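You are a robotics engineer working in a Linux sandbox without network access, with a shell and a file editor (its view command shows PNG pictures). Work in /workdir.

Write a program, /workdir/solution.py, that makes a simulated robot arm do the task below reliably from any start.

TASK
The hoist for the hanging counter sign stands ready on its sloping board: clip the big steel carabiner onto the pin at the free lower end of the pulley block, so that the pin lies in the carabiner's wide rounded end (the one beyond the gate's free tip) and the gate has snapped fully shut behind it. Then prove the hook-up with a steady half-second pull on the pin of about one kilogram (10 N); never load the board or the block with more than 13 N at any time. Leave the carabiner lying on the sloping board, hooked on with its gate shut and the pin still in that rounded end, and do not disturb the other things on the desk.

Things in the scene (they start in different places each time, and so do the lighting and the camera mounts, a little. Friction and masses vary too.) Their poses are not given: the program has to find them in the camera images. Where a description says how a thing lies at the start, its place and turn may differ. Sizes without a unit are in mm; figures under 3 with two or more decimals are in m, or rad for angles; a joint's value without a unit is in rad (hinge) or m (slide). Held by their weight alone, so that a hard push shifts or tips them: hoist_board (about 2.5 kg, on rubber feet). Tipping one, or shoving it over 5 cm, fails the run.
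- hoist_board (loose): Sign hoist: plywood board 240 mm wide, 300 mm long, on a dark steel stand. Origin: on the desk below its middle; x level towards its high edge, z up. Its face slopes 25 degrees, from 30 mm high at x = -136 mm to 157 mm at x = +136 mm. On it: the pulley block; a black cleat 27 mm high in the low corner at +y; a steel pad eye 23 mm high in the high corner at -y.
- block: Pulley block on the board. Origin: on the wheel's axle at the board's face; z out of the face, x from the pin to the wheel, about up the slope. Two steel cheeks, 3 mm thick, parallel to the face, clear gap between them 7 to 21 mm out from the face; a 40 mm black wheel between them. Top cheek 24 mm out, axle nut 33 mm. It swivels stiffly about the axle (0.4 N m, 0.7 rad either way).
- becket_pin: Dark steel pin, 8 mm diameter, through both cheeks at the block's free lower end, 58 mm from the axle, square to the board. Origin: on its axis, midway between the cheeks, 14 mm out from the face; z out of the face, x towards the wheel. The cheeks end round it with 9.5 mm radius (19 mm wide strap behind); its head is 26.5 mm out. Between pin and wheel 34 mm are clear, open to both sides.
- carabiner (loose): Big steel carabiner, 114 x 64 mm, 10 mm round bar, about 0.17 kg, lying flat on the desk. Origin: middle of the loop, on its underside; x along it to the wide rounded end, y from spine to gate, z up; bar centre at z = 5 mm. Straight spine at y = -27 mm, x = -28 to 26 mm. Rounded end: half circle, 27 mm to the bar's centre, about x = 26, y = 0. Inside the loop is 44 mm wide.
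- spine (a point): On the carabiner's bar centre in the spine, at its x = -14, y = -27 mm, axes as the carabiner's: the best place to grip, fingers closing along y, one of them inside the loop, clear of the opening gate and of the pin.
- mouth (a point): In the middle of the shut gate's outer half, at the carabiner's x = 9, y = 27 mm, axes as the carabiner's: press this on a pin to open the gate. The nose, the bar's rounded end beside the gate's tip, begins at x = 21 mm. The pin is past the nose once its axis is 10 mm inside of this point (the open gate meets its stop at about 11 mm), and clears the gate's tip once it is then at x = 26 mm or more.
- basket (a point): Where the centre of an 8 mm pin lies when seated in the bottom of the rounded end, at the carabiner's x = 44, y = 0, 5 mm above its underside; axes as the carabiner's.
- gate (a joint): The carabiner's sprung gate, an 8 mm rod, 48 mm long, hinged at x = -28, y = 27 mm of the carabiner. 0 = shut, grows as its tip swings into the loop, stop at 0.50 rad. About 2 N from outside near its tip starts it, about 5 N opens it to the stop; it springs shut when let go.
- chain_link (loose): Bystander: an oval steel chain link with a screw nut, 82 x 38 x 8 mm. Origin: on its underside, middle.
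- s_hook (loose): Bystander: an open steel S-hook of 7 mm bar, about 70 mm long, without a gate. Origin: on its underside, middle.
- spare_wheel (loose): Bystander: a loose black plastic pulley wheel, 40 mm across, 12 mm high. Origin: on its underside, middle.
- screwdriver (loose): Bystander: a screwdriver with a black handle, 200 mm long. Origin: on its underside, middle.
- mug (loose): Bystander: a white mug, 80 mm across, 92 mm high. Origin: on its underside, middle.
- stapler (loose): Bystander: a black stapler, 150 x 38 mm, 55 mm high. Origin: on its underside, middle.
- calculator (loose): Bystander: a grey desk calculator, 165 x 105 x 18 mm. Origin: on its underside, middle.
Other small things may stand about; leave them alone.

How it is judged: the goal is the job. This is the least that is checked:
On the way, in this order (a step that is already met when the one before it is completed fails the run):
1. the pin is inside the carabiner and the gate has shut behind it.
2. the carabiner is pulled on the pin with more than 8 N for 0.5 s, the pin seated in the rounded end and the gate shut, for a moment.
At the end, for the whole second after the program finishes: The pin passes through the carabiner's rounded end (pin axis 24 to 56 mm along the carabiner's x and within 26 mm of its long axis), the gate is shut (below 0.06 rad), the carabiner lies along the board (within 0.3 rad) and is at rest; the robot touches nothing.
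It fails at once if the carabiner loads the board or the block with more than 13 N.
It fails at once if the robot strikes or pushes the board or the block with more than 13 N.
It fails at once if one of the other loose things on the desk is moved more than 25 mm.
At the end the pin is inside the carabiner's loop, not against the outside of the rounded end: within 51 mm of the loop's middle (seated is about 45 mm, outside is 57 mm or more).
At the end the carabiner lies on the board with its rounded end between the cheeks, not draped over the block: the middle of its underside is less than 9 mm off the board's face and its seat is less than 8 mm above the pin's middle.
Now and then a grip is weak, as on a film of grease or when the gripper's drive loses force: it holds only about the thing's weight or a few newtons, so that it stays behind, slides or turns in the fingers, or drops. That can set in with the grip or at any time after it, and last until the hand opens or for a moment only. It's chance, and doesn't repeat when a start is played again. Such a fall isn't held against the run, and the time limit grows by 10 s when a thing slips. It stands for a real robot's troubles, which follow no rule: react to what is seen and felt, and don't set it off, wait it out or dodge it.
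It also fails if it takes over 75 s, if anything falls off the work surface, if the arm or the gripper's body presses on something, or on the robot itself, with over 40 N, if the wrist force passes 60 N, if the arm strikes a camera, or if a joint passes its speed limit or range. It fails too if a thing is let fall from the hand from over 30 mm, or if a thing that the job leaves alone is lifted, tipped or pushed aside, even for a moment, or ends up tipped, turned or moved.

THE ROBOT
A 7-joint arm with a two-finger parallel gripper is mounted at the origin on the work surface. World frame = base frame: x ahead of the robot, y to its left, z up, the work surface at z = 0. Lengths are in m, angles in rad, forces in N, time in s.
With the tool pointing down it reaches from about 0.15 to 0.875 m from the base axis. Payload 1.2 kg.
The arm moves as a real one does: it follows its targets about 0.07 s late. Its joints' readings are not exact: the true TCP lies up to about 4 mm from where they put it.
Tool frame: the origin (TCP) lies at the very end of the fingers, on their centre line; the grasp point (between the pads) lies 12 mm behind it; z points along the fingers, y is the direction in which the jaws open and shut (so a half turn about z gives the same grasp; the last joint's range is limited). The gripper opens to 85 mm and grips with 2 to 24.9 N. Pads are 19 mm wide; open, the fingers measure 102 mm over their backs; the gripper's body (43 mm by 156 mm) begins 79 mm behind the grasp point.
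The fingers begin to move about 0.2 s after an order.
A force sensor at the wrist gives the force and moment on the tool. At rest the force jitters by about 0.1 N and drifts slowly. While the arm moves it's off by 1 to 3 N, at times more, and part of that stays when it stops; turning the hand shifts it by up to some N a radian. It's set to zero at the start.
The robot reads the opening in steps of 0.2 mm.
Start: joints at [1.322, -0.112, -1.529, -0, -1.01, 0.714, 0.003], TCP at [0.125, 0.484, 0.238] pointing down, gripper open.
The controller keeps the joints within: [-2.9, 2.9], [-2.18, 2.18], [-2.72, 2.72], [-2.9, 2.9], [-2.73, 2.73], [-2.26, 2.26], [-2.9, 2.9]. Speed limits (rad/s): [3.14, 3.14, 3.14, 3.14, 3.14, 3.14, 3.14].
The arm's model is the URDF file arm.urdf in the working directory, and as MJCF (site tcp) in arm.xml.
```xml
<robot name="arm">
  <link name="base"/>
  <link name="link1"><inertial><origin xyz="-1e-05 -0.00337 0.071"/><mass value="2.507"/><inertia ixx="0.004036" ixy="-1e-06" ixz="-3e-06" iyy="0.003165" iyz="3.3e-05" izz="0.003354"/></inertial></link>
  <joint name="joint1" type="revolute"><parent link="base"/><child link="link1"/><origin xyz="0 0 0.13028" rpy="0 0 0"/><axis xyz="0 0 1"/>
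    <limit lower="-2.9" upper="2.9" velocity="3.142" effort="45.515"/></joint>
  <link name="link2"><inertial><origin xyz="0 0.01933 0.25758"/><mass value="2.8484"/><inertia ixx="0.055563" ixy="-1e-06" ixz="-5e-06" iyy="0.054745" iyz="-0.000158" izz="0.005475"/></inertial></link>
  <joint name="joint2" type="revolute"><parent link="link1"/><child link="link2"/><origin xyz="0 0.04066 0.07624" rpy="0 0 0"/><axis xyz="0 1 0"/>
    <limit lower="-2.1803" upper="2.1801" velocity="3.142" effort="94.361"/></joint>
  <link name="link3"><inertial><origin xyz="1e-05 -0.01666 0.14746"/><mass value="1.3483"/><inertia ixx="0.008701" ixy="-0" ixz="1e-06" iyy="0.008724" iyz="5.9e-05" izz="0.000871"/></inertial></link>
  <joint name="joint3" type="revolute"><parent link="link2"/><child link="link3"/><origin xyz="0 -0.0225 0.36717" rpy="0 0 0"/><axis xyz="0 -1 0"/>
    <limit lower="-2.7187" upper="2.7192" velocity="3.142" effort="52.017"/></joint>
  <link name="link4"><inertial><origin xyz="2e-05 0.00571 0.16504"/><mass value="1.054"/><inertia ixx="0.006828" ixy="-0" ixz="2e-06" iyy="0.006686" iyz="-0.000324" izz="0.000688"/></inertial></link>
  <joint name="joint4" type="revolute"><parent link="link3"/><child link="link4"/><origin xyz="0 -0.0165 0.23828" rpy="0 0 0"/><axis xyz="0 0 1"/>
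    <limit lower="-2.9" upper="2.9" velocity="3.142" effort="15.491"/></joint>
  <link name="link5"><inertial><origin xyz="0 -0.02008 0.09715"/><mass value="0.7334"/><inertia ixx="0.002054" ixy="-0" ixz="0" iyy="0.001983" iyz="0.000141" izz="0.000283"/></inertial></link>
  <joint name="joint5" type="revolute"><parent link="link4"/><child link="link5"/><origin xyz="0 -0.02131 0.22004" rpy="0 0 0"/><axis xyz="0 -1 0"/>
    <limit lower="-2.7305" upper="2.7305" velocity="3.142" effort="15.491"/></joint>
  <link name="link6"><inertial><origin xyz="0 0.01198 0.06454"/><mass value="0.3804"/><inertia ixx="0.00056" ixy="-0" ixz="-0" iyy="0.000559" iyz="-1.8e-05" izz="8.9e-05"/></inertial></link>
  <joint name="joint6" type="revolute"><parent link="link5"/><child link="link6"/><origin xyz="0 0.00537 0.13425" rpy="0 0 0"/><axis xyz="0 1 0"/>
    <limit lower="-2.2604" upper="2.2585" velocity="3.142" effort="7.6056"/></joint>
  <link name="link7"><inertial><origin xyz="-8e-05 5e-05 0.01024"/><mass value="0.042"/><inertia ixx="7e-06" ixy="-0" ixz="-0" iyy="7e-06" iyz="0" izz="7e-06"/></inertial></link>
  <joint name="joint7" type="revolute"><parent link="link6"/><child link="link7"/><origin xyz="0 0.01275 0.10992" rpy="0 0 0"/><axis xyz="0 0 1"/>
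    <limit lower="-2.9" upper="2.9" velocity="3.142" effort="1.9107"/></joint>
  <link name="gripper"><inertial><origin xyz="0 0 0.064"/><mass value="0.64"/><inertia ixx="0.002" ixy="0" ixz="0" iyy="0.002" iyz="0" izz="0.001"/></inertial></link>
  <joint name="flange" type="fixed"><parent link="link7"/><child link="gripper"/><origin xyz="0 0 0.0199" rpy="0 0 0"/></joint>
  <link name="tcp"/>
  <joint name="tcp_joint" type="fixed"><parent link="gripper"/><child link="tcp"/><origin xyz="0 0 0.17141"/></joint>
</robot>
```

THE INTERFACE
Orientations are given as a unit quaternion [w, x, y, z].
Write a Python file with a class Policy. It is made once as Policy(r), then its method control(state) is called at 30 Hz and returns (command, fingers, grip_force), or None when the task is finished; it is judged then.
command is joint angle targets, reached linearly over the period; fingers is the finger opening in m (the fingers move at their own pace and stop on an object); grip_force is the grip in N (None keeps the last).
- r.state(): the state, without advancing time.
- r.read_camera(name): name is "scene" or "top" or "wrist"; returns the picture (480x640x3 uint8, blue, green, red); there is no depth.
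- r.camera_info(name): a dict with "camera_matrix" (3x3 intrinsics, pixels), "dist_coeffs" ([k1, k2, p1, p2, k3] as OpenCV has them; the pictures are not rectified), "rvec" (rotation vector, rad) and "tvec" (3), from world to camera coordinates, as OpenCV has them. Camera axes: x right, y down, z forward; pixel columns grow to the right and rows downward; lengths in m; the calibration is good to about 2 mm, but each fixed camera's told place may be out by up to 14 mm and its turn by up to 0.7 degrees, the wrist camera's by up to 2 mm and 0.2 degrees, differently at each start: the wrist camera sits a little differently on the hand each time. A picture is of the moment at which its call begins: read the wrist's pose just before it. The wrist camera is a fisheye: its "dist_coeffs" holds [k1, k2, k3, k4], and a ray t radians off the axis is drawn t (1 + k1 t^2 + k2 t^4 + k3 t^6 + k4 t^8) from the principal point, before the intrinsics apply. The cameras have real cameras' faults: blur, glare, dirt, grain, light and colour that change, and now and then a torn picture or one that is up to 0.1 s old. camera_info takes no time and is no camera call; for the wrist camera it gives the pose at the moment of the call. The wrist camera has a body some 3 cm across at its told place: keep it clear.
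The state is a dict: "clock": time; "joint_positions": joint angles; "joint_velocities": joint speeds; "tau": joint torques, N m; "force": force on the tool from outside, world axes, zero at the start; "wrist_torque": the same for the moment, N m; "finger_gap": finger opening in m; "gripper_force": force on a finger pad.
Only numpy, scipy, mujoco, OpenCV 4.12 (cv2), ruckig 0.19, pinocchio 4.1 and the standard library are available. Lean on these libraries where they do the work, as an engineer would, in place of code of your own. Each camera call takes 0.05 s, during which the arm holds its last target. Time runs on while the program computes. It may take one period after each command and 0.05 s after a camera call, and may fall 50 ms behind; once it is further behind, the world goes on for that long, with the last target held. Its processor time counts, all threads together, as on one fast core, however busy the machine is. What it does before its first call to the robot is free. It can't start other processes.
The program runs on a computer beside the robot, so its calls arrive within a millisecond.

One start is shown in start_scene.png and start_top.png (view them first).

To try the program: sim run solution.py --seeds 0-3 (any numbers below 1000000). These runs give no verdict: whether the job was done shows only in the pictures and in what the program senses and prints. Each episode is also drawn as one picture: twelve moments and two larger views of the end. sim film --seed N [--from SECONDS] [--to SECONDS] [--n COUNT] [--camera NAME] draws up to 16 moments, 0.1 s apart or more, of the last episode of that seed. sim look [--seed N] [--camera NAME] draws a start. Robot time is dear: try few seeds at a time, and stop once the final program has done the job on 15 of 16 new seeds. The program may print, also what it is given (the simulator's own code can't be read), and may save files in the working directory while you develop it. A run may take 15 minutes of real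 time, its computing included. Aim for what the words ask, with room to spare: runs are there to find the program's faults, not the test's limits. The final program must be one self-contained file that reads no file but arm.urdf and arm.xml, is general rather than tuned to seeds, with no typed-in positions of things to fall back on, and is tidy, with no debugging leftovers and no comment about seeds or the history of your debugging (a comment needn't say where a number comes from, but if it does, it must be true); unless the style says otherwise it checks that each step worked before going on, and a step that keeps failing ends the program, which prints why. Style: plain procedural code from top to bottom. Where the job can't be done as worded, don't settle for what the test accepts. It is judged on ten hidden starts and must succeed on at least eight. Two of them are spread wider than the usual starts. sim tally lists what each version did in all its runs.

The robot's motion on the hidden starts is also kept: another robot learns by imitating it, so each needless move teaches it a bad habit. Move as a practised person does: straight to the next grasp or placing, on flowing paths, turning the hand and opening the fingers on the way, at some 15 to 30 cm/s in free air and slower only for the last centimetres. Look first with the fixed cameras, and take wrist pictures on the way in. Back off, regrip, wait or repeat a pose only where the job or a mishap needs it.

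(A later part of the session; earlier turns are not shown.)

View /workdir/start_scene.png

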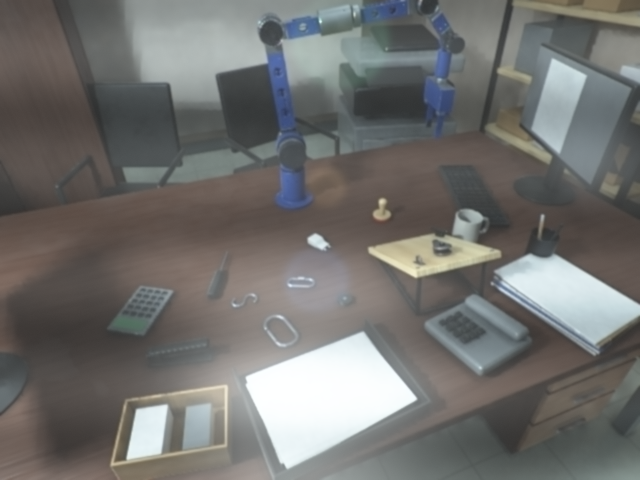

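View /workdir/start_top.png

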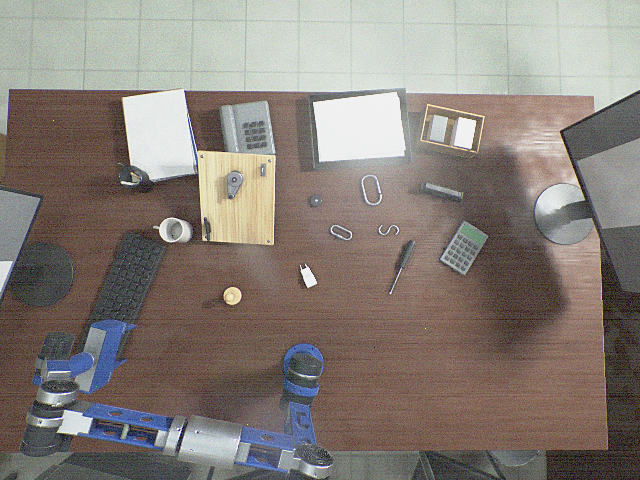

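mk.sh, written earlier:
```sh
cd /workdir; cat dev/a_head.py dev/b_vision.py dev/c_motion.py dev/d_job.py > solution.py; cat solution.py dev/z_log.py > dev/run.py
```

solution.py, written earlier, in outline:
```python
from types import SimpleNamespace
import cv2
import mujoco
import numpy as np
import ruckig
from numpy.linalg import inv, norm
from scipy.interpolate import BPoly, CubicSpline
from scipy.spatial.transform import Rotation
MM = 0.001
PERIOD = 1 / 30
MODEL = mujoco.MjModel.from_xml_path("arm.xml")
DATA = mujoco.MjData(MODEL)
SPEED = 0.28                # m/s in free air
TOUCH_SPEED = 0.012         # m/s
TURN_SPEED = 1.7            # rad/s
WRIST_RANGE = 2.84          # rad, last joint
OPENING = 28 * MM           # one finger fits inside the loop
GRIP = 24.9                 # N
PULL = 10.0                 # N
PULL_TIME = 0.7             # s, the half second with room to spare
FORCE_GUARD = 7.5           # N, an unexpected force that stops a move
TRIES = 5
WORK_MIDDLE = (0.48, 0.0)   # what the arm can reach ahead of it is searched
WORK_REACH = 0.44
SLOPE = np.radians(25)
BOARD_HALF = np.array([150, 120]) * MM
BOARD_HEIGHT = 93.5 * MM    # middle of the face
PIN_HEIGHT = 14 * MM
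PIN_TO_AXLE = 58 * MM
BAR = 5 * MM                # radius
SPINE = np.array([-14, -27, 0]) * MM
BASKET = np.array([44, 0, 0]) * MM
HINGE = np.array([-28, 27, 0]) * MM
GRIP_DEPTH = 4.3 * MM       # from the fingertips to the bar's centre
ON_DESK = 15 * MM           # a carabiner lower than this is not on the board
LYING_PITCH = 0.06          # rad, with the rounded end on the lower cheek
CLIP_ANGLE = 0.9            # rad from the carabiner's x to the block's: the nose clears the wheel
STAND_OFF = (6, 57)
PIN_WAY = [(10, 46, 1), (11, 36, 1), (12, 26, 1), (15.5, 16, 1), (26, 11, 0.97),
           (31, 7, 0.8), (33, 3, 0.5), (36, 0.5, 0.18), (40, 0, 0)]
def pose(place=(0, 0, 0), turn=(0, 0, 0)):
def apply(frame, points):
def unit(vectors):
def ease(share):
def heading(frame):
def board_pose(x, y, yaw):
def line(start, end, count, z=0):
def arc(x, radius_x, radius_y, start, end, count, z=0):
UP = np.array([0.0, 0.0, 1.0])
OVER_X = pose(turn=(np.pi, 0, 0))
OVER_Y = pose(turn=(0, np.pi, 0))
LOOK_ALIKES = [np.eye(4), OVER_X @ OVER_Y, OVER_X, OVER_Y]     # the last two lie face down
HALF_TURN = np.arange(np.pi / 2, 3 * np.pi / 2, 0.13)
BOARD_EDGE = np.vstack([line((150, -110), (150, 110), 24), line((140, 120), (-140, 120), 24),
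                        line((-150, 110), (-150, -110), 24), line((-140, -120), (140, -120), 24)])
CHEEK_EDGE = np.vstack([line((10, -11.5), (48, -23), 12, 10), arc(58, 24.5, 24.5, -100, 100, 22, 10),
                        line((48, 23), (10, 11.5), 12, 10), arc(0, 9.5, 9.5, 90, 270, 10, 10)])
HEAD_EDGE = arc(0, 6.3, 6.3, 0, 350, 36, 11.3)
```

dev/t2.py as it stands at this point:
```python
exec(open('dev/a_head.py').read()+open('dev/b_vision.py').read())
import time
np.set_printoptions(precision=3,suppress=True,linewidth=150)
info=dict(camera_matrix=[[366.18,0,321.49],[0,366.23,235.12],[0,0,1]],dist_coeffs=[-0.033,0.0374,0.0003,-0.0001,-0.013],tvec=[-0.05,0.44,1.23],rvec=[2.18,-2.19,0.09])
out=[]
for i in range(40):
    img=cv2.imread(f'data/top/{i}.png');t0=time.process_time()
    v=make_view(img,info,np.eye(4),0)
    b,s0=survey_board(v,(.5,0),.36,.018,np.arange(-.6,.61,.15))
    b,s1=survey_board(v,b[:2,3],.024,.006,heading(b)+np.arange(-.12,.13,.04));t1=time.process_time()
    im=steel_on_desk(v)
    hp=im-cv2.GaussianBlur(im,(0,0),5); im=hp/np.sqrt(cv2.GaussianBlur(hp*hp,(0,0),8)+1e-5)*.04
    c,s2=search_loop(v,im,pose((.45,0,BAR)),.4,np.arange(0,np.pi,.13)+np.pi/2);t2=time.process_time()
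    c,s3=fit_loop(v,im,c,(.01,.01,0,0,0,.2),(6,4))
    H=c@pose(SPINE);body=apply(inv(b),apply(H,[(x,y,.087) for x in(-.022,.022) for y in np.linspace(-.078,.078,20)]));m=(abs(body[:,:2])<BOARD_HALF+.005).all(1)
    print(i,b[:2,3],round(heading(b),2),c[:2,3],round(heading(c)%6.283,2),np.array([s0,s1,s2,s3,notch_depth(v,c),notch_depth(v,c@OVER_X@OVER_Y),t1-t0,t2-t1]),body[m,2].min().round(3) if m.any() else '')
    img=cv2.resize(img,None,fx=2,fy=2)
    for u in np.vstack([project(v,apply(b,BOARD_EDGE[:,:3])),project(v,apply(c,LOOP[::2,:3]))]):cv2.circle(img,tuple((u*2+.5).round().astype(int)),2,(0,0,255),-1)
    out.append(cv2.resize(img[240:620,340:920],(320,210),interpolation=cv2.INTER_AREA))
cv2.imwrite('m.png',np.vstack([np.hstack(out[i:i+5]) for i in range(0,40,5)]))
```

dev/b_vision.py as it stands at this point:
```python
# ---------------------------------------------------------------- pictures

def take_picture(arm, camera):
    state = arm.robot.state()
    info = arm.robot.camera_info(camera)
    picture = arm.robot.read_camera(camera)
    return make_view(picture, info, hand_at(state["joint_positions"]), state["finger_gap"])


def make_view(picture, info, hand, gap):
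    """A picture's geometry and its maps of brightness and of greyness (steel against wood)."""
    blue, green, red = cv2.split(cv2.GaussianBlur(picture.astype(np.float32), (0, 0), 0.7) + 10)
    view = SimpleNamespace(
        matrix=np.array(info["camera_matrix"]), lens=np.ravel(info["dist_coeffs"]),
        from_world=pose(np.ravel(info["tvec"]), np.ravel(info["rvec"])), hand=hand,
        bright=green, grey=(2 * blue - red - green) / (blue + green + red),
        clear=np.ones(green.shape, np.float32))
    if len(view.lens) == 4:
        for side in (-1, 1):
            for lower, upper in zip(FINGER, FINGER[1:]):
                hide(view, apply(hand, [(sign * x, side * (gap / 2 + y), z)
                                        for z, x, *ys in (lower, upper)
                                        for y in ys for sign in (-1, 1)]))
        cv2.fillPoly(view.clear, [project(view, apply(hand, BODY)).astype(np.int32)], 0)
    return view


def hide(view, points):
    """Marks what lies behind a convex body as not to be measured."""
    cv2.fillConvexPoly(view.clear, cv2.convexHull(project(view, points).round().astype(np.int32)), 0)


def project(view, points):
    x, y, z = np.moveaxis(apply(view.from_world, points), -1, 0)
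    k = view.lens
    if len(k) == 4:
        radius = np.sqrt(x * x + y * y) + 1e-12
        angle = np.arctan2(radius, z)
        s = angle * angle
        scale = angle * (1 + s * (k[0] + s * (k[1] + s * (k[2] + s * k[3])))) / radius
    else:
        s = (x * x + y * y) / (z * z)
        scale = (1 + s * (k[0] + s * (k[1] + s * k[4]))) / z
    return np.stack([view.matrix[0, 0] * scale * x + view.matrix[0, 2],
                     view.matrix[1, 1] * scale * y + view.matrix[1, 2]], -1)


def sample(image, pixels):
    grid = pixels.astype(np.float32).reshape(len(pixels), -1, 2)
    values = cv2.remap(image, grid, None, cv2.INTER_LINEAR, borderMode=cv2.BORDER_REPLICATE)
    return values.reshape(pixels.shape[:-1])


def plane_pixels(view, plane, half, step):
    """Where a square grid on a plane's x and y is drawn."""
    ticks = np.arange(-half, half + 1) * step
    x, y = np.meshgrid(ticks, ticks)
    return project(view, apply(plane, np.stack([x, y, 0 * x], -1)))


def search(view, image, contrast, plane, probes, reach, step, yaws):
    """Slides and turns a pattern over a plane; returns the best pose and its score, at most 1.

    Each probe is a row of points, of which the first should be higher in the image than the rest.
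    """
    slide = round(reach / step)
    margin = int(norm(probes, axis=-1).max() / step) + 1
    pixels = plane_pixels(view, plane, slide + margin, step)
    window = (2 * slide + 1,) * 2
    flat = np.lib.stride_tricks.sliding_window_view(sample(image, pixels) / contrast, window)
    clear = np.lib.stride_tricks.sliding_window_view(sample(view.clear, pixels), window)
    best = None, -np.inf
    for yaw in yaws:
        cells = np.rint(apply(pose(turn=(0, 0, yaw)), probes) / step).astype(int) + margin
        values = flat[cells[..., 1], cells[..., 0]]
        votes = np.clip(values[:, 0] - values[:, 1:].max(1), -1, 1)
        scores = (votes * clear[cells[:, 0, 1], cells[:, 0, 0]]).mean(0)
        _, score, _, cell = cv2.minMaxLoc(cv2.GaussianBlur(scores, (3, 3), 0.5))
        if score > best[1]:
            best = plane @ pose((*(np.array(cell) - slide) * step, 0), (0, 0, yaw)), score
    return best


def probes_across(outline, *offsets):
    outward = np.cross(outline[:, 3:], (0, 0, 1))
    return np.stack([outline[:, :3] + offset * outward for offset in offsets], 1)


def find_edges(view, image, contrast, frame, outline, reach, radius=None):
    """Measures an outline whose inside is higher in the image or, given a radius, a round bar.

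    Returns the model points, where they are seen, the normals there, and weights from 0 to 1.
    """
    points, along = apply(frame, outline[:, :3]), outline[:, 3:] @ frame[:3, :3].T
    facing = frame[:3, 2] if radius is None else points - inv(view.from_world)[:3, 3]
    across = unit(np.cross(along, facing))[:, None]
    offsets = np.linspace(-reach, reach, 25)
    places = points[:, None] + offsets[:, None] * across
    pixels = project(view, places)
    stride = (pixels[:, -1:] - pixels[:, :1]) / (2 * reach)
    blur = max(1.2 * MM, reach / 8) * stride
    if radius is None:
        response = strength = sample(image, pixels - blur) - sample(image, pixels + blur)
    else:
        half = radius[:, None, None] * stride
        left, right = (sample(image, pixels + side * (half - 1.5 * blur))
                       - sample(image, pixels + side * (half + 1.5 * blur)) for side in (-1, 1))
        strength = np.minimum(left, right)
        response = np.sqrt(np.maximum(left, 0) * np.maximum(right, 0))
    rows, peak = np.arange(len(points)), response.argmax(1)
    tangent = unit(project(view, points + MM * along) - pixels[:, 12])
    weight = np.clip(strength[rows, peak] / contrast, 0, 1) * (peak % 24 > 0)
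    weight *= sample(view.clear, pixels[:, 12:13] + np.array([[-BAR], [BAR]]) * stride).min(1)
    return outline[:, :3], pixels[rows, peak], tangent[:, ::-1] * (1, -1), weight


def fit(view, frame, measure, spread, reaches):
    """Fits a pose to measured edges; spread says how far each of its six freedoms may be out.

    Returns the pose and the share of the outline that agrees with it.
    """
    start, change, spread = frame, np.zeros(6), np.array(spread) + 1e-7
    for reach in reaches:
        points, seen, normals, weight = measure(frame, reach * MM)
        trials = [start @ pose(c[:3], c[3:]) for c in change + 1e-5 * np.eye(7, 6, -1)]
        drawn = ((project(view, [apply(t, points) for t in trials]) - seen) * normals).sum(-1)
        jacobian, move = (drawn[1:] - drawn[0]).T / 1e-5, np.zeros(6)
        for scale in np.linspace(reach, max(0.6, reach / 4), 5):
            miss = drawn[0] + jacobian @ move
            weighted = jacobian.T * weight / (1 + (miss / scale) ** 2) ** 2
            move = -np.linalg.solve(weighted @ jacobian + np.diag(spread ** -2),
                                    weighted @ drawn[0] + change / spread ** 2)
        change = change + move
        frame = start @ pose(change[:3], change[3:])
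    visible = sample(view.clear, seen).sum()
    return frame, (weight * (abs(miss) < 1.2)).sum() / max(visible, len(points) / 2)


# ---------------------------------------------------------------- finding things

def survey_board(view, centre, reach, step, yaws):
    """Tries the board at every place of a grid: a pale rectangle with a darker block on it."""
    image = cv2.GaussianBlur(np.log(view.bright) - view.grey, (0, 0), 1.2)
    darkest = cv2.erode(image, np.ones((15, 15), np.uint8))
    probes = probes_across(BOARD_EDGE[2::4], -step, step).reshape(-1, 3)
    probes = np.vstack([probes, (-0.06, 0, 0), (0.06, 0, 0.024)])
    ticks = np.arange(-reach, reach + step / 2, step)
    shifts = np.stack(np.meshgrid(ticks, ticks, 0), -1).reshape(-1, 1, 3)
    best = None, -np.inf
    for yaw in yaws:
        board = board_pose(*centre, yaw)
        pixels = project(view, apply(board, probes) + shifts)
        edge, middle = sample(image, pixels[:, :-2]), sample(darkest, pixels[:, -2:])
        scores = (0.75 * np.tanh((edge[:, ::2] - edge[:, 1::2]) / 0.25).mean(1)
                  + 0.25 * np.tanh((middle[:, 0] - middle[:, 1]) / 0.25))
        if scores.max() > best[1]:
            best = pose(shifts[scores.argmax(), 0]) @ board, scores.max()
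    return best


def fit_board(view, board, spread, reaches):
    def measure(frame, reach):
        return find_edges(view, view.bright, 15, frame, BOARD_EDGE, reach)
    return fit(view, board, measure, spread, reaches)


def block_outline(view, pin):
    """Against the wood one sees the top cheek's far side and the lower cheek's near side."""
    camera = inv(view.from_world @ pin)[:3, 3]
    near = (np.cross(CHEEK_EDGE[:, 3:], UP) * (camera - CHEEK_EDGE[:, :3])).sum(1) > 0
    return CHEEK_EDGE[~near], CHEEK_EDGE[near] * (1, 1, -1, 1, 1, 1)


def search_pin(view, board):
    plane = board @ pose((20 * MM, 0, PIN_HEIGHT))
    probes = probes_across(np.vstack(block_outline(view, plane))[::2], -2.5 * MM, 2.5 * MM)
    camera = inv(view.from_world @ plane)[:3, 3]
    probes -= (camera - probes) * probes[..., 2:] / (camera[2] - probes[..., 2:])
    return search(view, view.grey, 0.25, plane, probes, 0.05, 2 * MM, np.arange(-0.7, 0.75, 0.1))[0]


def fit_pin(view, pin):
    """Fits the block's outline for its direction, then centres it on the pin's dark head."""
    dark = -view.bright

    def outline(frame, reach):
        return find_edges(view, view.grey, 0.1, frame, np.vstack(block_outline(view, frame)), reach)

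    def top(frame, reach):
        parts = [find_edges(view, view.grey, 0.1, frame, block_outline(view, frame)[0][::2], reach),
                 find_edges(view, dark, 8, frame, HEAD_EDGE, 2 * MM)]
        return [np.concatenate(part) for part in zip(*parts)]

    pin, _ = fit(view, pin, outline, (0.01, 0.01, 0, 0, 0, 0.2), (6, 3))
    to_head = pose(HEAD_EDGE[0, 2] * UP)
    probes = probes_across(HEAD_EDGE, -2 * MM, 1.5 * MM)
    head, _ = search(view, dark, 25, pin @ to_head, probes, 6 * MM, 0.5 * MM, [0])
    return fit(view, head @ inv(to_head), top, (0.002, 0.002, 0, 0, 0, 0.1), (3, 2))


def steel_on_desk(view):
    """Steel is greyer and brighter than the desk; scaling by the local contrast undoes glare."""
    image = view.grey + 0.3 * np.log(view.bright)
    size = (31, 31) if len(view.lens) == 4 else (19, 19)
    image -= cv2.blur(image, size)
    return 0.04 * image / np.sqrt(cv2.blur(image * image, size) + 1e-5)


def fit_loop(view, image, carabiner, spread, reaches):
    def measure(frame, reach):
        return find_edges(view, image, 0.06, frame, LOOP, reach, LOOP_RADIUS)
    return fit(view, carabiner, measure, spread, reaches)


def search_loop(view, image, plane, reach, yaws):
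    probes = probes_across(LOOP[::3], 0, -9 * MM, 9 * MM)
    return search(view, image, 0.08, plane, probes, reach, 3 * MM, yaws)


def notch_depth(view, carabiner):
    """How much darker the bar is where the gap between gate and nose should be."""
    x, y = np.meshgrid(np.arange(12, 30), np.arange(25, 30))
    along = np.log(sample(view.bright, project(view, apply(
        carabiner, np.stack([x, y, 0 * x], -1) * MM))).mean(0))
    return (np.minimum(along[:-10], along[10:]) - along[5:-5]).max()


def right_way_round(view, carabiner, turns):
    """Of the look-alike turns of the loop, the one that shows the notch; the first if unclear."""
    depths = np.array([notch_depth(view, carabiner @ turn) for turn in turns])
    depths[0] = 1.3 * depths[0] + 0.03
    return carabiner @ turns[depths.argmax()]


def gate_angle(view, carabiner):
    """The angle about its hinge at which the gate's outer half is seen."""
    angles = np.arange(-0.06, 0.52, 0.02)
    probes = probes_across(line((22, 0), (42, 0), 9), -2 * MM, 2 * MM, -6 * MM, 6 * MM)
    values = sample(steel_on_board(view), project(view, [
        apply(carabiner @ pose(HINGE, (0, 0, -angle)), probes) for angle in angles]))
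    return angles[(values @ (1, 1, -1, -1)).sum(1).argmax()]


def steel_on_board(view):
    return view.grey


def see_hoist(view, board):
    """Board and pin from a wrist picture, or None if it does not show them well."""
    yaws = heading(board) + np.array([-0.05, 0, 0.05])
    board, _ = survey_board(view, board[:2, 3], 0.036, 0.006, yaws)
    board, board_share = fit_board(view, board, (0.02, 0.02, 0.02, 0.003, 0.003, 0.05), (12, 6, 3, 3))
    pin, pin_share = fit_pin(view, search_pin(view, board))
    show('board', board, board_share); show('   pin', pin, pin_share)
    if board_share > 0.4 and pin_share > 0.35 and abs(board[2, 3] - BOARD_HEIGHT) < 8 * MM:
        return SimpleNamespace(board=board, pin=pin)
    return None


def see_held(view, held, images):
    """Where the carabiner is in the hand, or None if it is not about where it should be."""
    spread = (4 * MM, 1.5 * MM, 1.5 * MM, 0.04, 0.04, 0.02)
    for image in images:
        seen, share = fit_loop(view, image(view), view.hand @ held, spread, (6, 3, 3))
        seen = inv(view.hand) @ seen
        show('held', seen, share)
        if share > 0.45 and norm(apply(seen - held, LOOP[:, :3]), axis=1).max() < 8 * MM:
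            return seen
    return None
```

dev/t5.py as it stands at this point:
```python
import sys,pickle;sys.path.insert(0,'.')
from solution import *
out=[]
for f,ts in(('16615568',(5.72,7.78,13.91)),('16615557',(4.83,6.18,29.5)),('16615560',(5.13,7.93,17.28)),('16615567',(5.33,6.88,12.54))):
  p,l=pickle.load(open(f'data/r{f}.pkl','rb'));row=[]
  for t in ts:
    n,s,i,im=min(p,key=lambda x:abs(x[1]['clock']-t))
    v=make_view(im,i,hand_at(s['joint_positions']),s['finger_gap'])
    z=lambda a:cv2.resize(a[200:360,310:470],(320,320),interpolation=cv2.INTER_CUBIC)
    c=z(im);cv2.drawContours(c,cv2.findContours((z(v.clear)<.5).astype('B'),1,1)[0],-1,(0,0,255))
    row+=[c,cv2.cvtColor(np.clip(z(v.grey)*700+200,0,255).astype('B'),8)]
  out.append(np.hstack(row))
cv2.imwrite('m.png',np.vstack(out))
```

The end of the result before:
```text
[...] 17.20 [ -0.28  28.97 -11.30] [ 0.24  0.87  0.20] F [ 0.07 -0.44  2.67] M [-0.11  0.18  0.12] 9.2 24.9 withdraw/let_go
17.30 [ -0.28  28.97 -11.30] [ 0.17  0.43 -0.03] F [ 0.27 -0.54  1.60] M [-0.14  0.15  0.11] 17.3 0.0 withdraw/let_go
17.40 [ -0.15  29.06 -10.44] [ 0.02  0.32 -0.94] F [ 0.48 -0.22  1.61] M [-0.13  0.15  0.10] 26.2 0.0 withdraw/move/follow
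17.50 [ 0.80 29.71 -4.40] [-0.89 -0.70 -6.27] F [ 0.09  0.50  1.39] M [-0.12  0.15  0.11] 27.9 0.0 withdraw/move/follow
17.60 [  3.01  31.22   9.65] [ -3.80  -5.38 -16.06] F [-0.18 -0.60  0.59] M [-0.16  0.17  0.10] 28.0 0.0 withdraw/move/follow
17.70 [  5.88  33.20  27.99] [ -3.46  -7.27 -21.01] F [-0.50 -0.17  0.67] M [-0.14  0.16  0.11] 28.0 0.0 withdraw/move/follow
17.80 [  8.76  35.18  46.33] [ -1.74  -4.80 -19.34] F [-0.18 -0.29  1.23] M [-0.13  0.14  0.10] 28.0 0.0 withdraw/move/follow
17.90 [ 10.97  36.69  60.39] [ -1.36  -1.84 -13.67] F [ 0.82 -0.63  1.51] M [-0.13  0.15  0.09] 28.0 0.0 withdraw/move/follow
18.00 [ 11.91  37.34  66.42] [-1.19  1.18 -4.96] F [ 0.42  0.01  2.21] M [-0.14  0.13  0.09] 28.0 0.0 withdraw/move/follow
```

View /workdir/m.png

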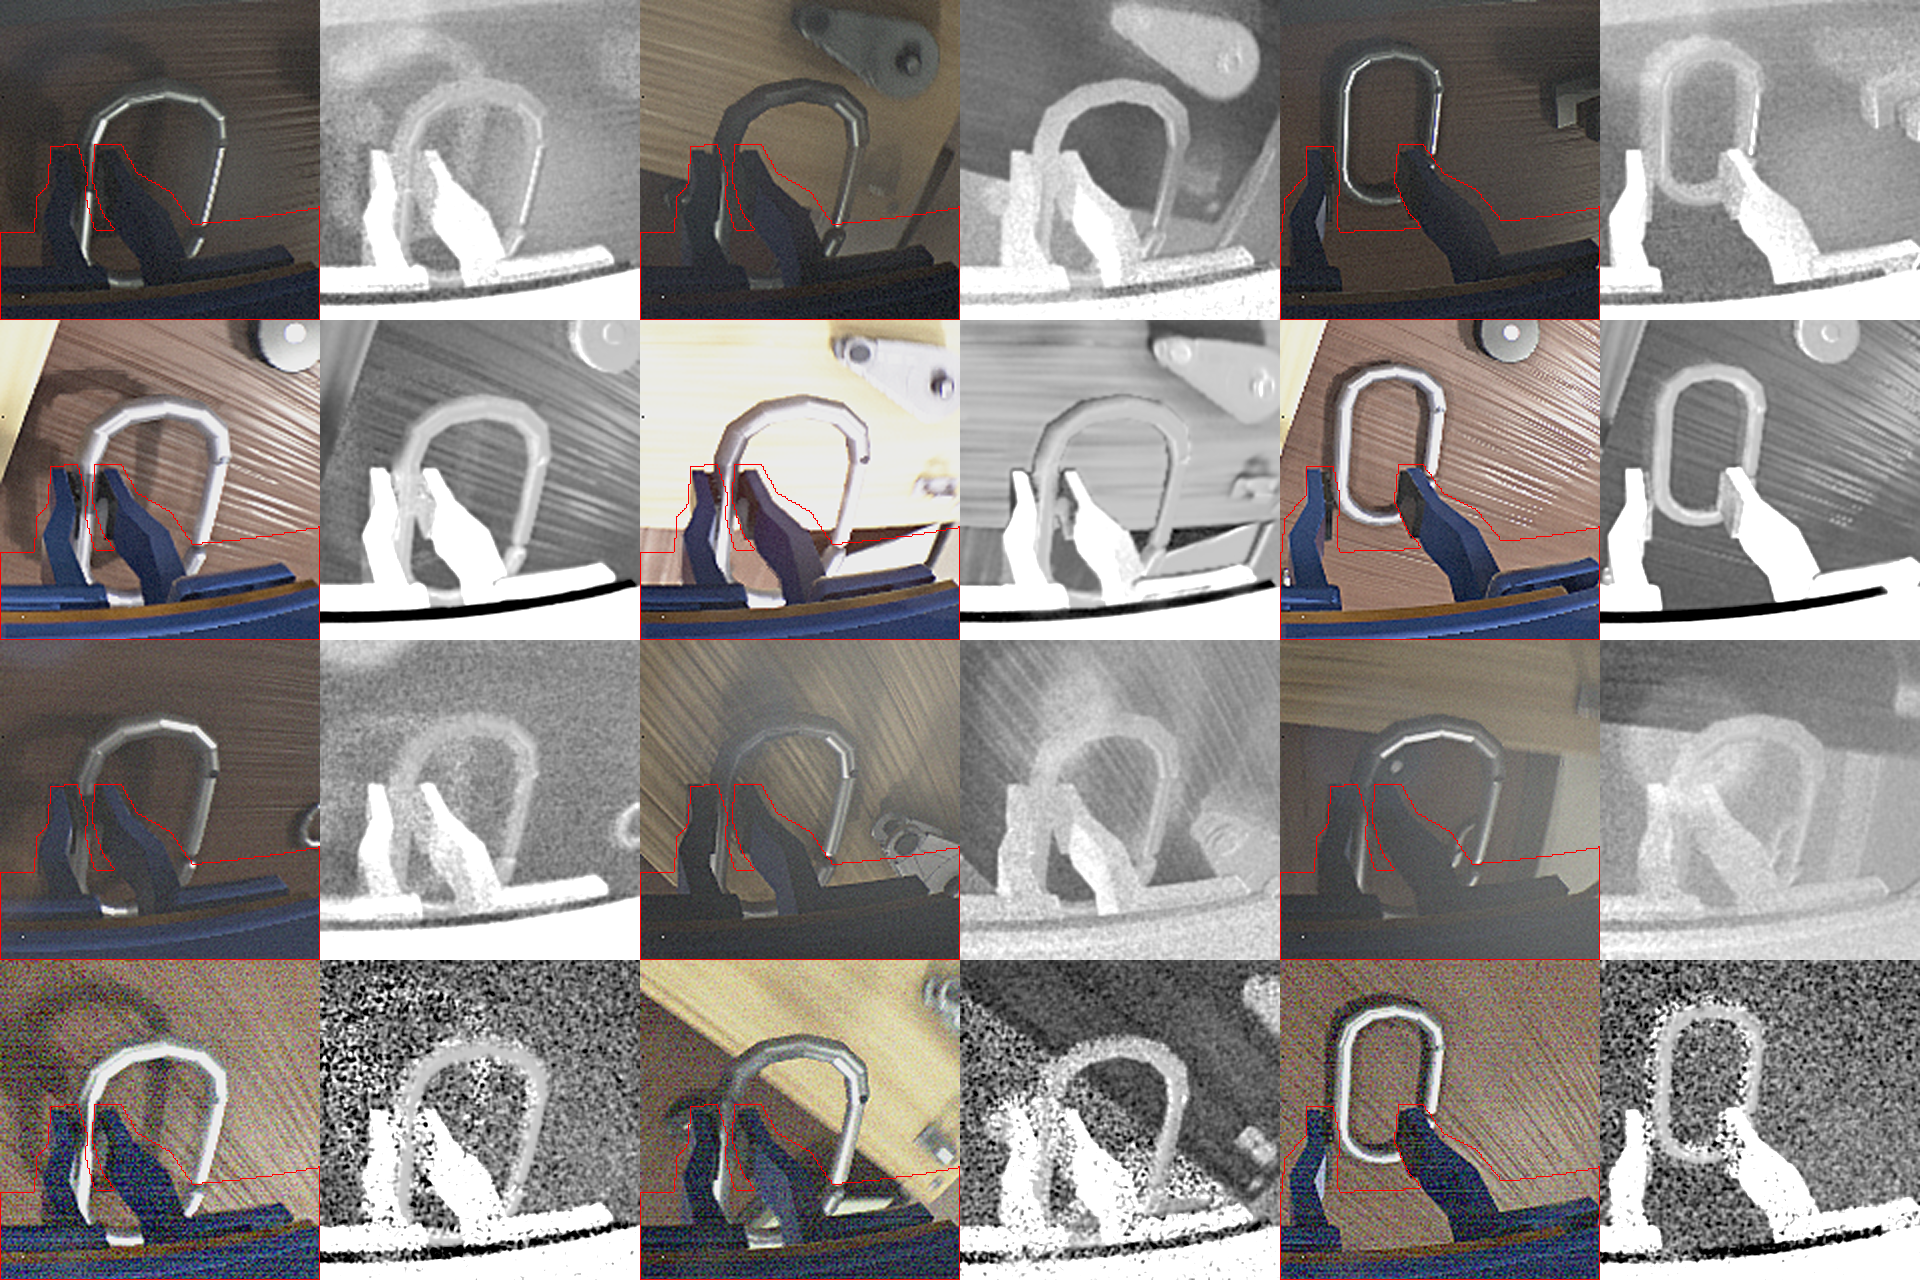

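```bash
cd /workdir; python3 - <<'E'
def sub(f,*pairs):
    s=open(f).read()
    for p in pairs:
        if len(p)==2:
            assert p[0] in s,p[0]; s=s.replace(*p)
        else:
            a=s.index(p[0]);b=s.index(p[1],a) if p[1] else len(s);s=s[:a]+p[2]+s[b:]
    open(f,'w').write(s)
import inspect
open('dev/ed.py','w').write('''def sub(f,*pairs):
    s=open(f).read()
    for p in pairs:
        if len(p)==2:
            assert p[0] in s,p[0]; s=s.replace(*p)
        else:
            a=s.index(p[0]);b=s.index(p[1],a) if p[1] else len(s);s=s[:a]+p[2]+s[b:]
    open(f,'w').write(s)
''')
sub('dev/a_head.py',("12, 79)","12, 86)"))
sub('dev/b_vision.py',
('''    blue, green, red = cv2.split(cv2.GaussianBlur(picture.astype(np.float32), (0, 0), 0.7) + 10)
''','''    blue, green, red = cv2.split(cv2.GaussianBlur(picture.astype(np.float32), (5, 5), 0.7) + 10)
    grey = cv2.GaussianBlur((2 * blue - red - green) / (blue + green + red), (3, 3), 0.6)
'''),
("grey=(2 * blue - red - green) / (blue + green + red),\n        clear","grey=grey, clear"),
("(votes * clear[cells[:, 0, 1], cells[:, 0, 0]])","(votes * clear[cells[..., 1], cells[..., 0]].min(1))"),
('''        scores = (0.75 * np.tanh((edge[:, ::2] - edge[:, 1::2]) / 0.25).mean(1)
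''','''        clear = sample(view.clear, pixels[:, 1:-2:2])
        scores = (0.75 * (clear * np.tanh((edge[:, ::2] - edge[:, 1::2]) / 0.25)).mean(1)
'''),
("def search_pin","def fit_pin",'''def search_pin(view, image, board, guess=None):
    """The block's outline anywhere about the board's middle, or near a guess."""
    plane, reach, turn = board @ pose(PIN_HEIGHT * UP), 0.07, 0.7
    if guess is not None:
        on_board = inv(board) @ guess
        plane = board @ pose((*on_board[:2, 3], PIN_HEIGHT), heading(on_board) * UP)
        reach, turn = 0.02, 0.2
    probes = probes_across(np.vstack(block_outline(view, plane))[::2], -2.5 * MM, 2.5 * MM)
    camera = inv(view.from_world @ plane)[:3, 3]
    probes -= (camera - probes) * probes[..., 2:] / (camera[2] - probes[..., 2:])
    return search(view, image, 0.1, plane, probes, reach, 2 * MM, np.arange(-turn, turn + 0.05, 0.1))[0]


'''),
("def fit_pin(view, pin)","def fit_pin(view, image, pin)"),("find_edges(view, view.grey, 0.1,","find_edges(view, image, 0.05,"),
("def fit_loop","def search_loop",'''def steel_on_board(view):
    """Steel is greyer than the wood and, where the wood is overexposed, darker at its edges."""
    white = np.clip((view.bright - 215) / 40, 0, 1)
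    return view.grey - white * np.clip(0.6 * cv2.blur(white, (41, 41)) - 0.06, 0, 0.25)


def fit_loop(view, image, carabiner, spread, reaches):
    """Returns the pose, turned about the spine, and how well the bar stands out there, up to 1."""
    outline = LOOP - np.r_[SPINE, 0, 0, 0]

    def measure(frame, reach):
        return find_edges(view, image, 0.05, frame, outline, reach, LOOP_RADIUS)

    carabiner = fit(view, carabiner @ pose(SPINE), measure, spread, reaches)[0] @ pose(-SPINE)
    pixels = project(view, apply(carabiner, probes_across(LOOP, *np.array([-3, 3, -8, 8]) * MM)))
    values, clear = sample(image, pixels), sample(view.clear, pixels).min(1)
    votes = np.clip((values[:, :2] - values[:, 2:]).min(1) / 0.04, -1, 1)
    return carabiner, votes @ clear / max(clear.sum(), len(LOOP) / 3)


'''),
('''def steel_on_board(view):
    return view.grey


''',''),
('''    along = np.log(sample(view.bright, project(view, apply(
        carabiner, np.stack([x, y, 0 * x], -1) * MM))).mean(0))
''','''    pixels = project(view, apply(carabiner, np.stack([x, y, 0 * x], -1) * MM))
    if sample(view.clear, pixels).mean() < 0.8:
        return 0.15     # hidden: between a notch and none
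    along = np.log(sample(view.bright, pixels).mean(0))
'''),
("def see_hoist",None,'''def see_hoist(view, hoist, near=False):
    """Board and pin from a wrist picture, or None if it does not show them well."""
    yaws = heading(hoist.board) + np.array([-0.05, 0, 0.05])
    guesses = hoist.board, survey_board(view, hoist.board[:2, 3], 0.036, 0.006, yaws)[0]
    spread = (0.02, 0.02, 0.01, 0.002, 0.002, 0.05)
    fits = [fit_board(view, board_pose(*guess[:2, 3], heading(guess)), spread, (12, 6, 3, 3))
            for guess in guesses]
    board, board_share = max(fits, key=lambda match: match[1])
    image = steel_on_board(view)
    pin, pin_share = fit_pin(view, image, search_pin(view, image, board, hoist.pin if near else None))
    show('board', board, board_share); show('   pin', pin, pin_share)
    if board_share > 0.4 and pin_share > 0.5 and abs(board[2, 3] - BOARD_HEIGHT) < 8 * MM:
        return SimpleNamespace(board=board, pin=pin)
    return None


def see_held(view, held, image, least):
    """Where the carabiner is in the hand, or None if it is not about where it should be."""
    spread = (4 * MM, MM, MM, 0.08, 0.04, 0.01)
    seen, score = fit_loop(view, image, view.hand @ held, spread, (7, 4, 3, 3))
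    seen = inv(view.hand) @ seen
    show('held', seen @ pose(SPINE), score)
    if score > least and norm(apply(seen - held, LOOP[:, :3]), axis=1).max() < 10 * MM:
        return seen
    return None


'''))
E
sh dev/mk.sh; cat > dev/t6.py <<'E'
import sys,pickle,time;sys.path.insert(0,'.')
import solution as S
from solution import *
buf=[]
S.show=lambda n,T,*m:buf.append('%s %6.1f %6.1f %5.1f|%5.1f %5.1f %4.1f (%.2f)'%(n.strip()[0],*(T[:3,3]*1e3),*Rotation.from_matrix(T[:3,:3]).as_euler('ZYX',degrees=True),m[0]))
for f,b0 in(('16615568',(.494,.144,-.12)),('16615557',(.534,.177,.15)),('16615560',(.503,.115,-.14)),('16615567',(.513,.196,-.1)),('16743935',(.551,.21,.06)),('15255426',(.537,.187,.08))):
  p,l=pickle.load(open(f'data/r{f}.pkl','rb'));print(f)
  for n,s,i,im in p[:14]:
    if n!='wrist':continue
    t0=time.process_time();v=make_view(im,i,hand_at(s['joint_positions']),.0092 );buf.clear()
    see_hoist(v,SimpleNamespace(board=board_pose(*b0)))
    see_held(v,held_pose(True),steel_on_board(v),0);see_held(v,held_pose(True),steel_on_desk(v),0)
    print('%5.1f %2d'%(s['clock'],s['finger_gap']*1e3),*buf[:3],buf[3][-7:],'%.0fms'%(1e3*(time.process_time()-t0)))
E
python3 dev/t6.py
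```

```text
16615568
  3.1 28 b  498.8  143.2 100.1| -7.5 -25.0  0.3 (0.59) p  507.3  144.5 119.4|-14.5 -24.8  3.2 (0.57) h   -2.2    0.1   4.3|  0.0   0.2  0.3 (-0.25) (-0.19) 45ms
  3.7 28 b  494.1  113.4  95.6| -7.7 -25.0  0.3 (0.37) p  521.6  161.1 121.2|-33.9 -22.6 11.1 (0.24) h   -1.5    0.2   4.3| -0.0  -0.0 -0.6 (-0.07) (-0.07) 42ms
  5.7  9 b  497.3  143.7  96.2| -7.2 -25.0  0.1 (0.29) p  457.9  141.0  93.6|-27.8 -23.5  8.7 (0.37) h    0.7   -0.6   4.1|  0.0  -0.1 -0.8 (0.73)  (0.52) 39ms
  5.9  9 b  493.4  143.7  93.2| -7.0 -25.0  0.0 (0.17) p  545.1  202.7 129.3|-36.3 -22.1 12.0 (0.33) h    1.1   -0.6   4.2|  0.0   0.1 -0.7 (0.83)  (0.58) 55ms
  7.8  9 b  494.3  144.4  94.6| -6.9 -25.0  0.0 (0.83) p  504.3  145.7 114.6|-10.6 -25.0  1.6 (0.94) h    1.3   -0.1   4.3|  0.0  -0.2  1.1 (0.88)  (0.46) 38ms
 13.7 28 b  495.0  144.4  94.0| -6.5 -25.0 -0.2 (0.40) p  553.3  200.8 133.3|-34.0 -22.5 11.1 (0.27) h    2.6    0.1   4.4| -0.0   0.0  1.3 (-0.22) (-0.14) 1171ms
 13.9 28 b  493.8  144.7  93.5| -7.8 -25.0  0.4 (0.43) p  566.5  200.4 139.5|-32.7 -22.8 10.6 (0.21) h    3.2   -0.1   4.3| -0.0   0.2 -0.0 (-0.21) (-0.29) 699ms
 14.3 28 b  494.4  144.2  93.7| -6.8 -25.0 -0.0 (0.17) p  507.8  198.3 112.3| 35.7 -18.9 -16.6 (0.25) h    1.4   -0.1   4.3| -0.0   0.1 -0.7 (-0.26) (-0.24) 107ms
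 16.3  9 b  485.0  145.2  95.2| -3.8 -25.0 -0.1 (0.24) p  548.0   85.8 141.9|-46.1 -19.1 16.4 (0.24) h   -1.7   -1.0   4.1|  0.1  -0.2 -0.6 (-0.11) (-0.33) 38ms
 18.0 28 b  497.0  144.9  96.9| -7.7 -25.0  0.3 (0.67) p  509.3  143.3 118.2|-13.5 -24.8  2.8 (0.40) h    2.1    0.3   4.4| -0.0   0.3  1.0 (-0.02) (-0.04) 39ms
 18.2 28 b  496.6  144.9  96.4| -7.5 -25.0  0.2 (0.72) p  507.8  145.6 116.9|-13.4 -24.8  2.7 (0.48) h    2.7    0.2   4.4| -0.0   0.2  0.6 (-0.02) (-0.23) 40ms
 18.7 28 b  496.4  148.0  94.7| -8.0 -25.0  0.5 (0.39) p  523.3  187.1 120.4|-44.6 -20.3 15.0 (0.27) h    0.4   -0.1   4.3| -0.0   0.1 -0.8 (-0.26) (-0.30) 39ms
 20.8  9 b  496.4  143.0  95.8| -6.6 -25.0 -0.1 (0.31) p  479.8  144.5 103.5|-29.3 -23.3  9.3 (0.32) h    0.7   -0.8   4.1|  0.0  -0.2 -1.3 (0.72)  (0.53) 37ms
16615557
  2.3 28 b  534.6  176.1  96.2|  8.1 -25.0  0.2 (0.95) p  543.8  193.2 117.1|-10.9 -23.7  8.1 (0.74) h   -0.4    0.0   4.3| -0.0   0.1  0.3 (-0.31) (-0.25) 39ms
  2.9 28 b  535.3  176.8  96.0|  8.1 -25.0  0.3 (0.79) p  544.5  194.0 116.9|-12.4 -23.5  8.8 (0.81) h   -3.3   -1.5   4.0|  0.1  -0.5 -1.2 (-0.28) (-0.24) 40ms
  4.8  9 b  537.0  178.8  96.8|  8.5 -25.0  0.0 (0.62) p  544.7  194.6 116.9| -7.1 -24.2  6.5 (0.52) h   -0.0    0.5   4.4| -0.1   0.8 -0.6 (1.00)  (0.97) 37ms
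  6.2  9 b  533.5  183.8  95.3| 11.5 -25.0 -1.2 (0.93) p  539.9  202.8 115.0| -8.1 -24.1  7.0 (0.93) h    0.2   -0.0   4.4| -0.0   0.5  2.2 (0.78) (-0.28) 41ms
 11.3 28 b  535.7  178.4  94.9|  8.6 -25.0 -0.0 (0.75) p  544.0  199.1 115.6|-11.7 -23.6  8.4 (0.92) h    2.5   -0.1   4.3| -0.0   0.3 -1.0 (-0.36) (-0.32) 39ms
 11.5 28 b  535.7  178.3  94.9|  8.5 -25.0 -0.0 (0.75) p  544.1  199.0 115.7|-11.3 -23.7  8.2 (0.96) h    2.8    0.0   4.4| -0.0   0.2  1.0 (-0.42) (-0.33) 40ms
 13.7  9 b  537.0  178.7  97.0|  8.5 -25.0  0.0 (0.60) p  544.5  195.5 117.0| -9.1 -24.0  7.4 (0.58) h    0.6    0.6   4.4|  0.0   0.2 -0.9 (1.00)  (0.95) 40ms
 14.9  9 b  533.8  176.7  96.6|  8.5 -25.0  0.0 (0.88) p  542.1  195.8 117.2|-12.4 -23.5  8.7 (0.79) h    0.8   -0.0   4.4|  0.0   0.5  1.8 (0.75) (-0.28) 37ms
 15.1  9 b  534.1  176.2  95.9|  8.3 -25.0  0.1 (0.90) p  542.5  195.0 116.6|-11.1 -23.7  8.2 (0.94) h    0.7    0.0   4.3| -0.0   0.5  1.5 (0.79)  (0.02) 36ms
 20.4 28 b  535.7  178.3  95.1|  8.5 -25.0 -0.0 (0.76) p  544.1  198.7 115.8|-11.3 -23.7  8.3 (0.90) h   -1.6    0.3   4.4|  0.0   0.1  2.2 (-0.26) (-0.32) 41ms
 20.7 28 b  535.8  178.3  94.9|  8.6 -25.0 -0.0 (0.75) p  544.5  198.5 115.7|-10.9 -23.7  8.1 (0.73) h   -1.8    0.1   4.3|  0.0   0.0 -0.3 (-0.31) (-0.29) 38ms
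 22.9  9 b  536.9  178.8  96.8|  8.6 -25.0 -0.0 (0.62) p  544.6  194.7 116.9| -7.2 -24.2  6.6 (0.59) h    0.7    0.3   4.3| -0.2   1.7 -5.9 (1.00)  (0.98) 37ms
 24.2  9 b  534.0  176.8  96.3|  8.6 -25.0 -0.0 (0.94) p  542.3  195.4 116.8|-11.6 -23.7  8.4 (0.94) h    0.9   -0.2   4.2| -0.1   0.9 -3.3 (0.79) (-0.05) 37ms
16615560
  2.6 28 b  504.4  116.6  93.8| -8.5 -25.0  0.2 (0.90) p  513.1   99.4 114.4|  8.9 -24.1 -7.1 (0.83) h   -2.4   -0.5   4.0|  0.1  -0.3 -5.4 (-0.16) (-0.06) 42ms
  3.1 28 b  504.0  109.6  94.4| -8.7 -25.0  0.3 (0.55) p  513.0  101.2 114.5|  5.0 -24.4 -5.5 (0.65) h   -0.4    0.2   4.4| -0.0  -0.1  1.3 (-0.09) (-0.33) 35ms
  5.1  9 b  503.2   97.8  93.0| -7.2 -25.0  0.9 (0.47) p  512.6  108.6 112.4| -7.5 -25.0  1.0 (0.38) h   -0.0   -1.3   3.8| -0.0  -0.2 -8.0 (0.88)  (0.97) 37ms
  6.5  9 b  502.2  116.9  93.2| -7.6 -25.0 -0.2 (0.77) p  511.0   99.0 113.9|  8.4 -24.1 -6.8 (0.84) h   -0.4   -1.4   3.8|  0.1  -1.3 -6.2 (0.59)  (0.70) 37ms
  7.5  9 b  503.5  114.6  92.2| -8.0 -25.0  0.0 (0.81) p  512.1   97.5 112.8|  7.9 -24.1 -6.7 (0.68) h   -0.2   -1.3   3.8| -0.0   0.3 -7.9 (0.74)  (0.67) 39ms
  7.7  9 b  503.5  114.6  92.2| -8.1 -25.0  0.0 (0.81) p  512.6   97.7 113.0|  9.0 -24.0 -7.1 (0.88) h   -0.2   -1.2   3.8| -0.1   0.8 -8.0 (0.67)  (0.67) 40ms
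  7.9  9 b  503.5  114.5  92.1| -8.0 -25.0  0.0 (0.82) p  512.6   97.7 112.9|  8.6 -24.1 -6.9 (0.86) h   -0.3   -1.6   3.8| -0.0   0.3 -7.6 (0.70)  (0.74) 35ms
  8.2  9 b  503.5  114.6  92.1| -8.0 -25.0 -0.0 (0.79) p  512.7   97.6 112.9|  8.9 -24.0 -7.1 (0.89) h    0.0   -1.2   3.9| -0.1   0.5 -8.2 (0.79)  (0.77) 39ms
 13.7 28 b  504.4  106.4  92.4| -8.1 -25.0  0.0 (0.60) p  512.6  107.8 111.6|  6.8 -24.3 -6.2 (0.71) h   -0.7    0.5   4.5|  0.0   0.2  3.5 (-0.27) (-0.16) 37ms
 13.9 28 b  504.3  106.5  92.2| -7.9 -25.0 -0.0 (0.59) p  513.1  106.0 111.7|  6.7 -24.3 -6.2 (0.78) h    2.7   -0.0   4.3| -0.0   0.2  0.0 (-0.27) (-0.34) 39ms
 16.1  9 b  503.3   97.9  93.4| -7.7 -25.0  1.1 (0.46) p  512.2  108.6 112.5| -9.9 -24.9  2.0 (0.42) h    0.6   -0.8   4.0|  0.1  -0.6 -3.4 (0.87)  (0.96) 38ms
 17.3  9 b  502.1  117.9  93.3| -7.3 -25.0 -0.3 (0.74) p  510.8   99.8 113.9|  9.4 -24.0 -7.2 (0.76) h    0.3   -0.5   4.1| -0.1   0.3 -4.6 (0.24)  (0.44) 39ms
 17.4  9 b  502.8  116.4  92.9| -7.9 -25.0 -0.0 (0.86) p  511.4   99.3 113.4|  8.5 -24.1 -6.9 (0.88) h   -0.2   -1.3   3.9|  0.0  -0.3 -2.8 (0.51)  (0.56) 46ms
16615567
  2.8 28 b  513.7  189.6  94.7| -6.2 -25.0  0.2 (0.76) p  524.4  179.5 115.6| 10.8 -24.1 -6.9 (0.83) h   -4.0   -0.3   4.0| -0.1   0.4 -5.7 (-0.34) (-0.11) 40ms
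  3.3 28 b  511.7  173.2  94.8| -5.7 -25.0 -1.2 (0.54) p  532.6  180.9 119.4| 15.1 -23.1 -9.8 (0.68) h    2.9    0.1   4.3| -0.1   0.4 -3.3 (-0.30) (-0.42) 40ms
  5.3  9 b  512.2  199.3  93.2| -5.6 -25.0 -0.0 (0.59) p  501.9  143.2 106.5|  7.9 -24.4 -5.7 (0.59) h   -0.2   -0.7   4.1|  0.1  -1.3 -0.3 (0.83)  (0.91) 38ms
  6.9  9 b  513.6  195.9  94.4| -5.8 -25.0  0.1 (0.76) p  523.5  180.9 115.2| 10.5 -24.1 -6.8 (0.89) h   -0.1   -0.5   4.2|  0.0   0.4 -0.2 (0.87)  (0.62) 41ms
 12.3 28 b  510.8  176.9  92.9| -6.2 -25.0  0.2 (0.60) p  501.2  186.7 103.4| 11.7 -24.0 -7.3 (0.35) h    0.7   -0.1   4.2| -0.0   0.3 -2.9 (-0.23) (-0.28) 39ms
 12.5 28 b  510.7  177.8  92.2| -6.1 -25.0  0.2 (0.64) p  544.2  190.2 122.7| 16.4 -23.4 -9.2 (0.56) h   -3.2   -0.3   4.1|  0.1  -0.4 -3.5 (-0.35) (-0.36) 41ms
 14.7  9 b  508.9  173.0  92.5| -5.1 -25.0  0.9 (0.64) p  505.4  181.3 106.2|-18.5 -24.2  6.5 (0.59) h    0.6   -0.1   4.1| -0.0  -0.1 -6.4 (0.85)  (0.94) 38ms
 16.3  9 b  513.3  195.3  94.5| -5.8 -25.0  0.0 (0.72) p  523.7  180.4 115.5| 10.7 -24.1 -6.8 (0.73) h    0.6   -0.6   4.1| -0.1   0.9 -4.7 (1.00)  (0.62) 38ms
 21.7 28 b  511.3  176.0  94.0| -6.1 -25.0  0.1 (0.61) p  495.4  198.7 101.0|-15.5 -24.7  4.1 (0.28) h    0.7   -0.3   4.3|  0.0   0.2  3.8 (-0.13) (-0.26) 38ms
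 21.9 28 b  511.4  175.5  94.5| -5.9 -25.0  0.1 (0.56) p  500.8  188.9 104.4|  1.9 -24.8 -3.2 (0.17) h    0.2    0.5   4.6|  0.0   0.2  4.4 (-0.44) (-0.35) 36ms
 24.1  9 b  508.0  165.4  92.7| -5.9 -25.0  0.1 (0.63) p  520.1  173.0 113.5| 36.9 -18.9 -16.7 (0.40) h    0.4   -0.2   4.3|  0.0   0.1 -0.5 (0.87)  (0.96) 39ms
 25.7  9 b  513.6  196.7  94.4| -5.6 -25.0 -0.0 (0.77) p  524.0  179.7 115.5| 10.9 -24.1 -6.9 (0.81) h    0.4   -0.3   4.2| -0.0   0.3 -0.4 (0.89)  (0.52) 35ms
 31.1 28 b  513.5  197.4  93.9| -6.1 -25.0  0.2 (0.53) p  525.7  185.2 115.5|  4.9 -24.6 -4.5 (0.52) h    3.1   -0.3   4.2| -0.0   0.0 -0.6 (-0.48) (-0.40) 38ms
16743935
  3.3 28 b  552.8  197.6  96.8|  3.1 -25.0  1.4 (0.57) p  560.3  197.1 115.7| 13.7 -24.8 -3.1 (0.83) h   -0.2   -0.5   4.0| -0.0   0.2 -6.2 (0.02) (-0.22) 39ms
  3.9 28 b  554.4  186.0  94.0|  3.4 -25.0  1.2 (0.68) p  561.0  200.5 113.2|  5.9 -25.0  0.2 (0.61) h   -5.2    1.3   4.5| -0.0   0.2 -0.3 (-0.08) (-0.21) 41ms
  5.9  9 b  555.4  174.0  93.5|  3.6 -25.0  1.1 (0.46) p  599.3  134.5 127.3| 38.6 -21.5 -13.1 (0.28) h    0.9   -0.7   4.1| -0.0   0.1 -2.4 (0.97)  (1.00) 41ms
  8.1  9 b  550.7  215.0  93.9|  3.4 -25.0  0.0 (0.83) p  561.4  204.1 114.0| 17.5 -24.3 -5.9 (0.83) h    1.0   -0.9   4.0| -0.0  -0.3 -1.2 (0.98)  (0.91) 41ms
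  8.9  9 b  551.3  216.4  93.6|  3.6 -25.0 -0.1 (0.82) p  562.6  204.7 113.9| 15.8 -24.5 -5.2 (0.89) h    1.0   -0.6   4.1|  0.0  -0.1 -1.3 (0.93)  (0.94) 38ms
 12.6  9 b  552.2  217.0  94.0|  3.6 -25.0 -0.1 (0.89) p  484.7  210.5  77.9| -4.0 -24.8  3.2 (0.24) h    0.8   -1.0   4.0| -0.1   1.1 -1.8 (1.00)  (0.87) 37ms
 18.3 28 b  551.9  216.9  94.7|  3.5 -25.0 -0.0 (0.89) p  500.0  170.4  84.7| 26.4 -23.2 -9.5 (0.35) h   -1.4   -0.1   4.2|  0.0  -0.1 -1.2 (-0.24) (-0.36) 37ms
15255426
  2.3 28 b  535.8  187.4  95.0|  4.0 -25.0  0.3 (0.85) p  547.2  177.5 115.4| 14.9 -24.6 -4.3 (0.68) h   -1.7   -0.2   4.2|  0.0  -0.1 -2.8 (-0.26) (-0.32) 39ms
  2.9 28 b  536.7  186.2  93.9|  4.3 -25.0  0.1 (0.67) p  549.0  178.5 114.7|  7.4 -25.0 -1.2 (0.56) h    0.4    0.5   4.5|  0.0  -0.1  2.8 (-0.28) (-0.29) 37ms
  5.2  9 b  537.8  190.5  94.4|  5.7 -25.0 -0.5 (0.55) p  549.9  186.4 115.3| 14.6 -24.7 -4.2 (0.61) h    0.8   -1.4   3.9|  0.1  -1.2 -1.0 (1.00)  (0.90) 41ms
  5.8  9 b  535.4  188.1  94.6|  4.9 -25.0  1.1 (0.71) p  545.1  184.2 114.3| 22.3 -24.3 -6.2 (0.67) h    0.7   -1.6   3.9|  0.1  -0.4 -0.5 (0.84)  (0.81) 39ms
  6.9  9 b  536.5  186.8  93.2|  5.3 -25.0 -0.3 (0.75) p  548.2  175.7 113.7| 15.2 -24.6 -4.5 (0.81) h    0.2   -1.5   3.9|  0.0   0.1 -0.3 (0.95)  (0.26) 37ms
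  7.5  9 b  537.6  186.2  92.8|  4.9 -25.0 -0.1 (0.78) p  550.4  177.4 113.9| 14.4 -24.7 -4.1 (0.74) h    0.2   -1.3   4.0|  0.1  -0.2 -0.9 (0.99)  (0.70) 33ms
  7.5  9 b  537.6  186.1  92.7|  4.9 -25.0 -0.1 (0.77) p  550.3  177.4 113.7| 14.5 -24.7 -4.2 (0.92) h    0.3   -1.1   4.0|  0.1  -0.2 -1.0 (0.98)  (0.73) 31ms
```

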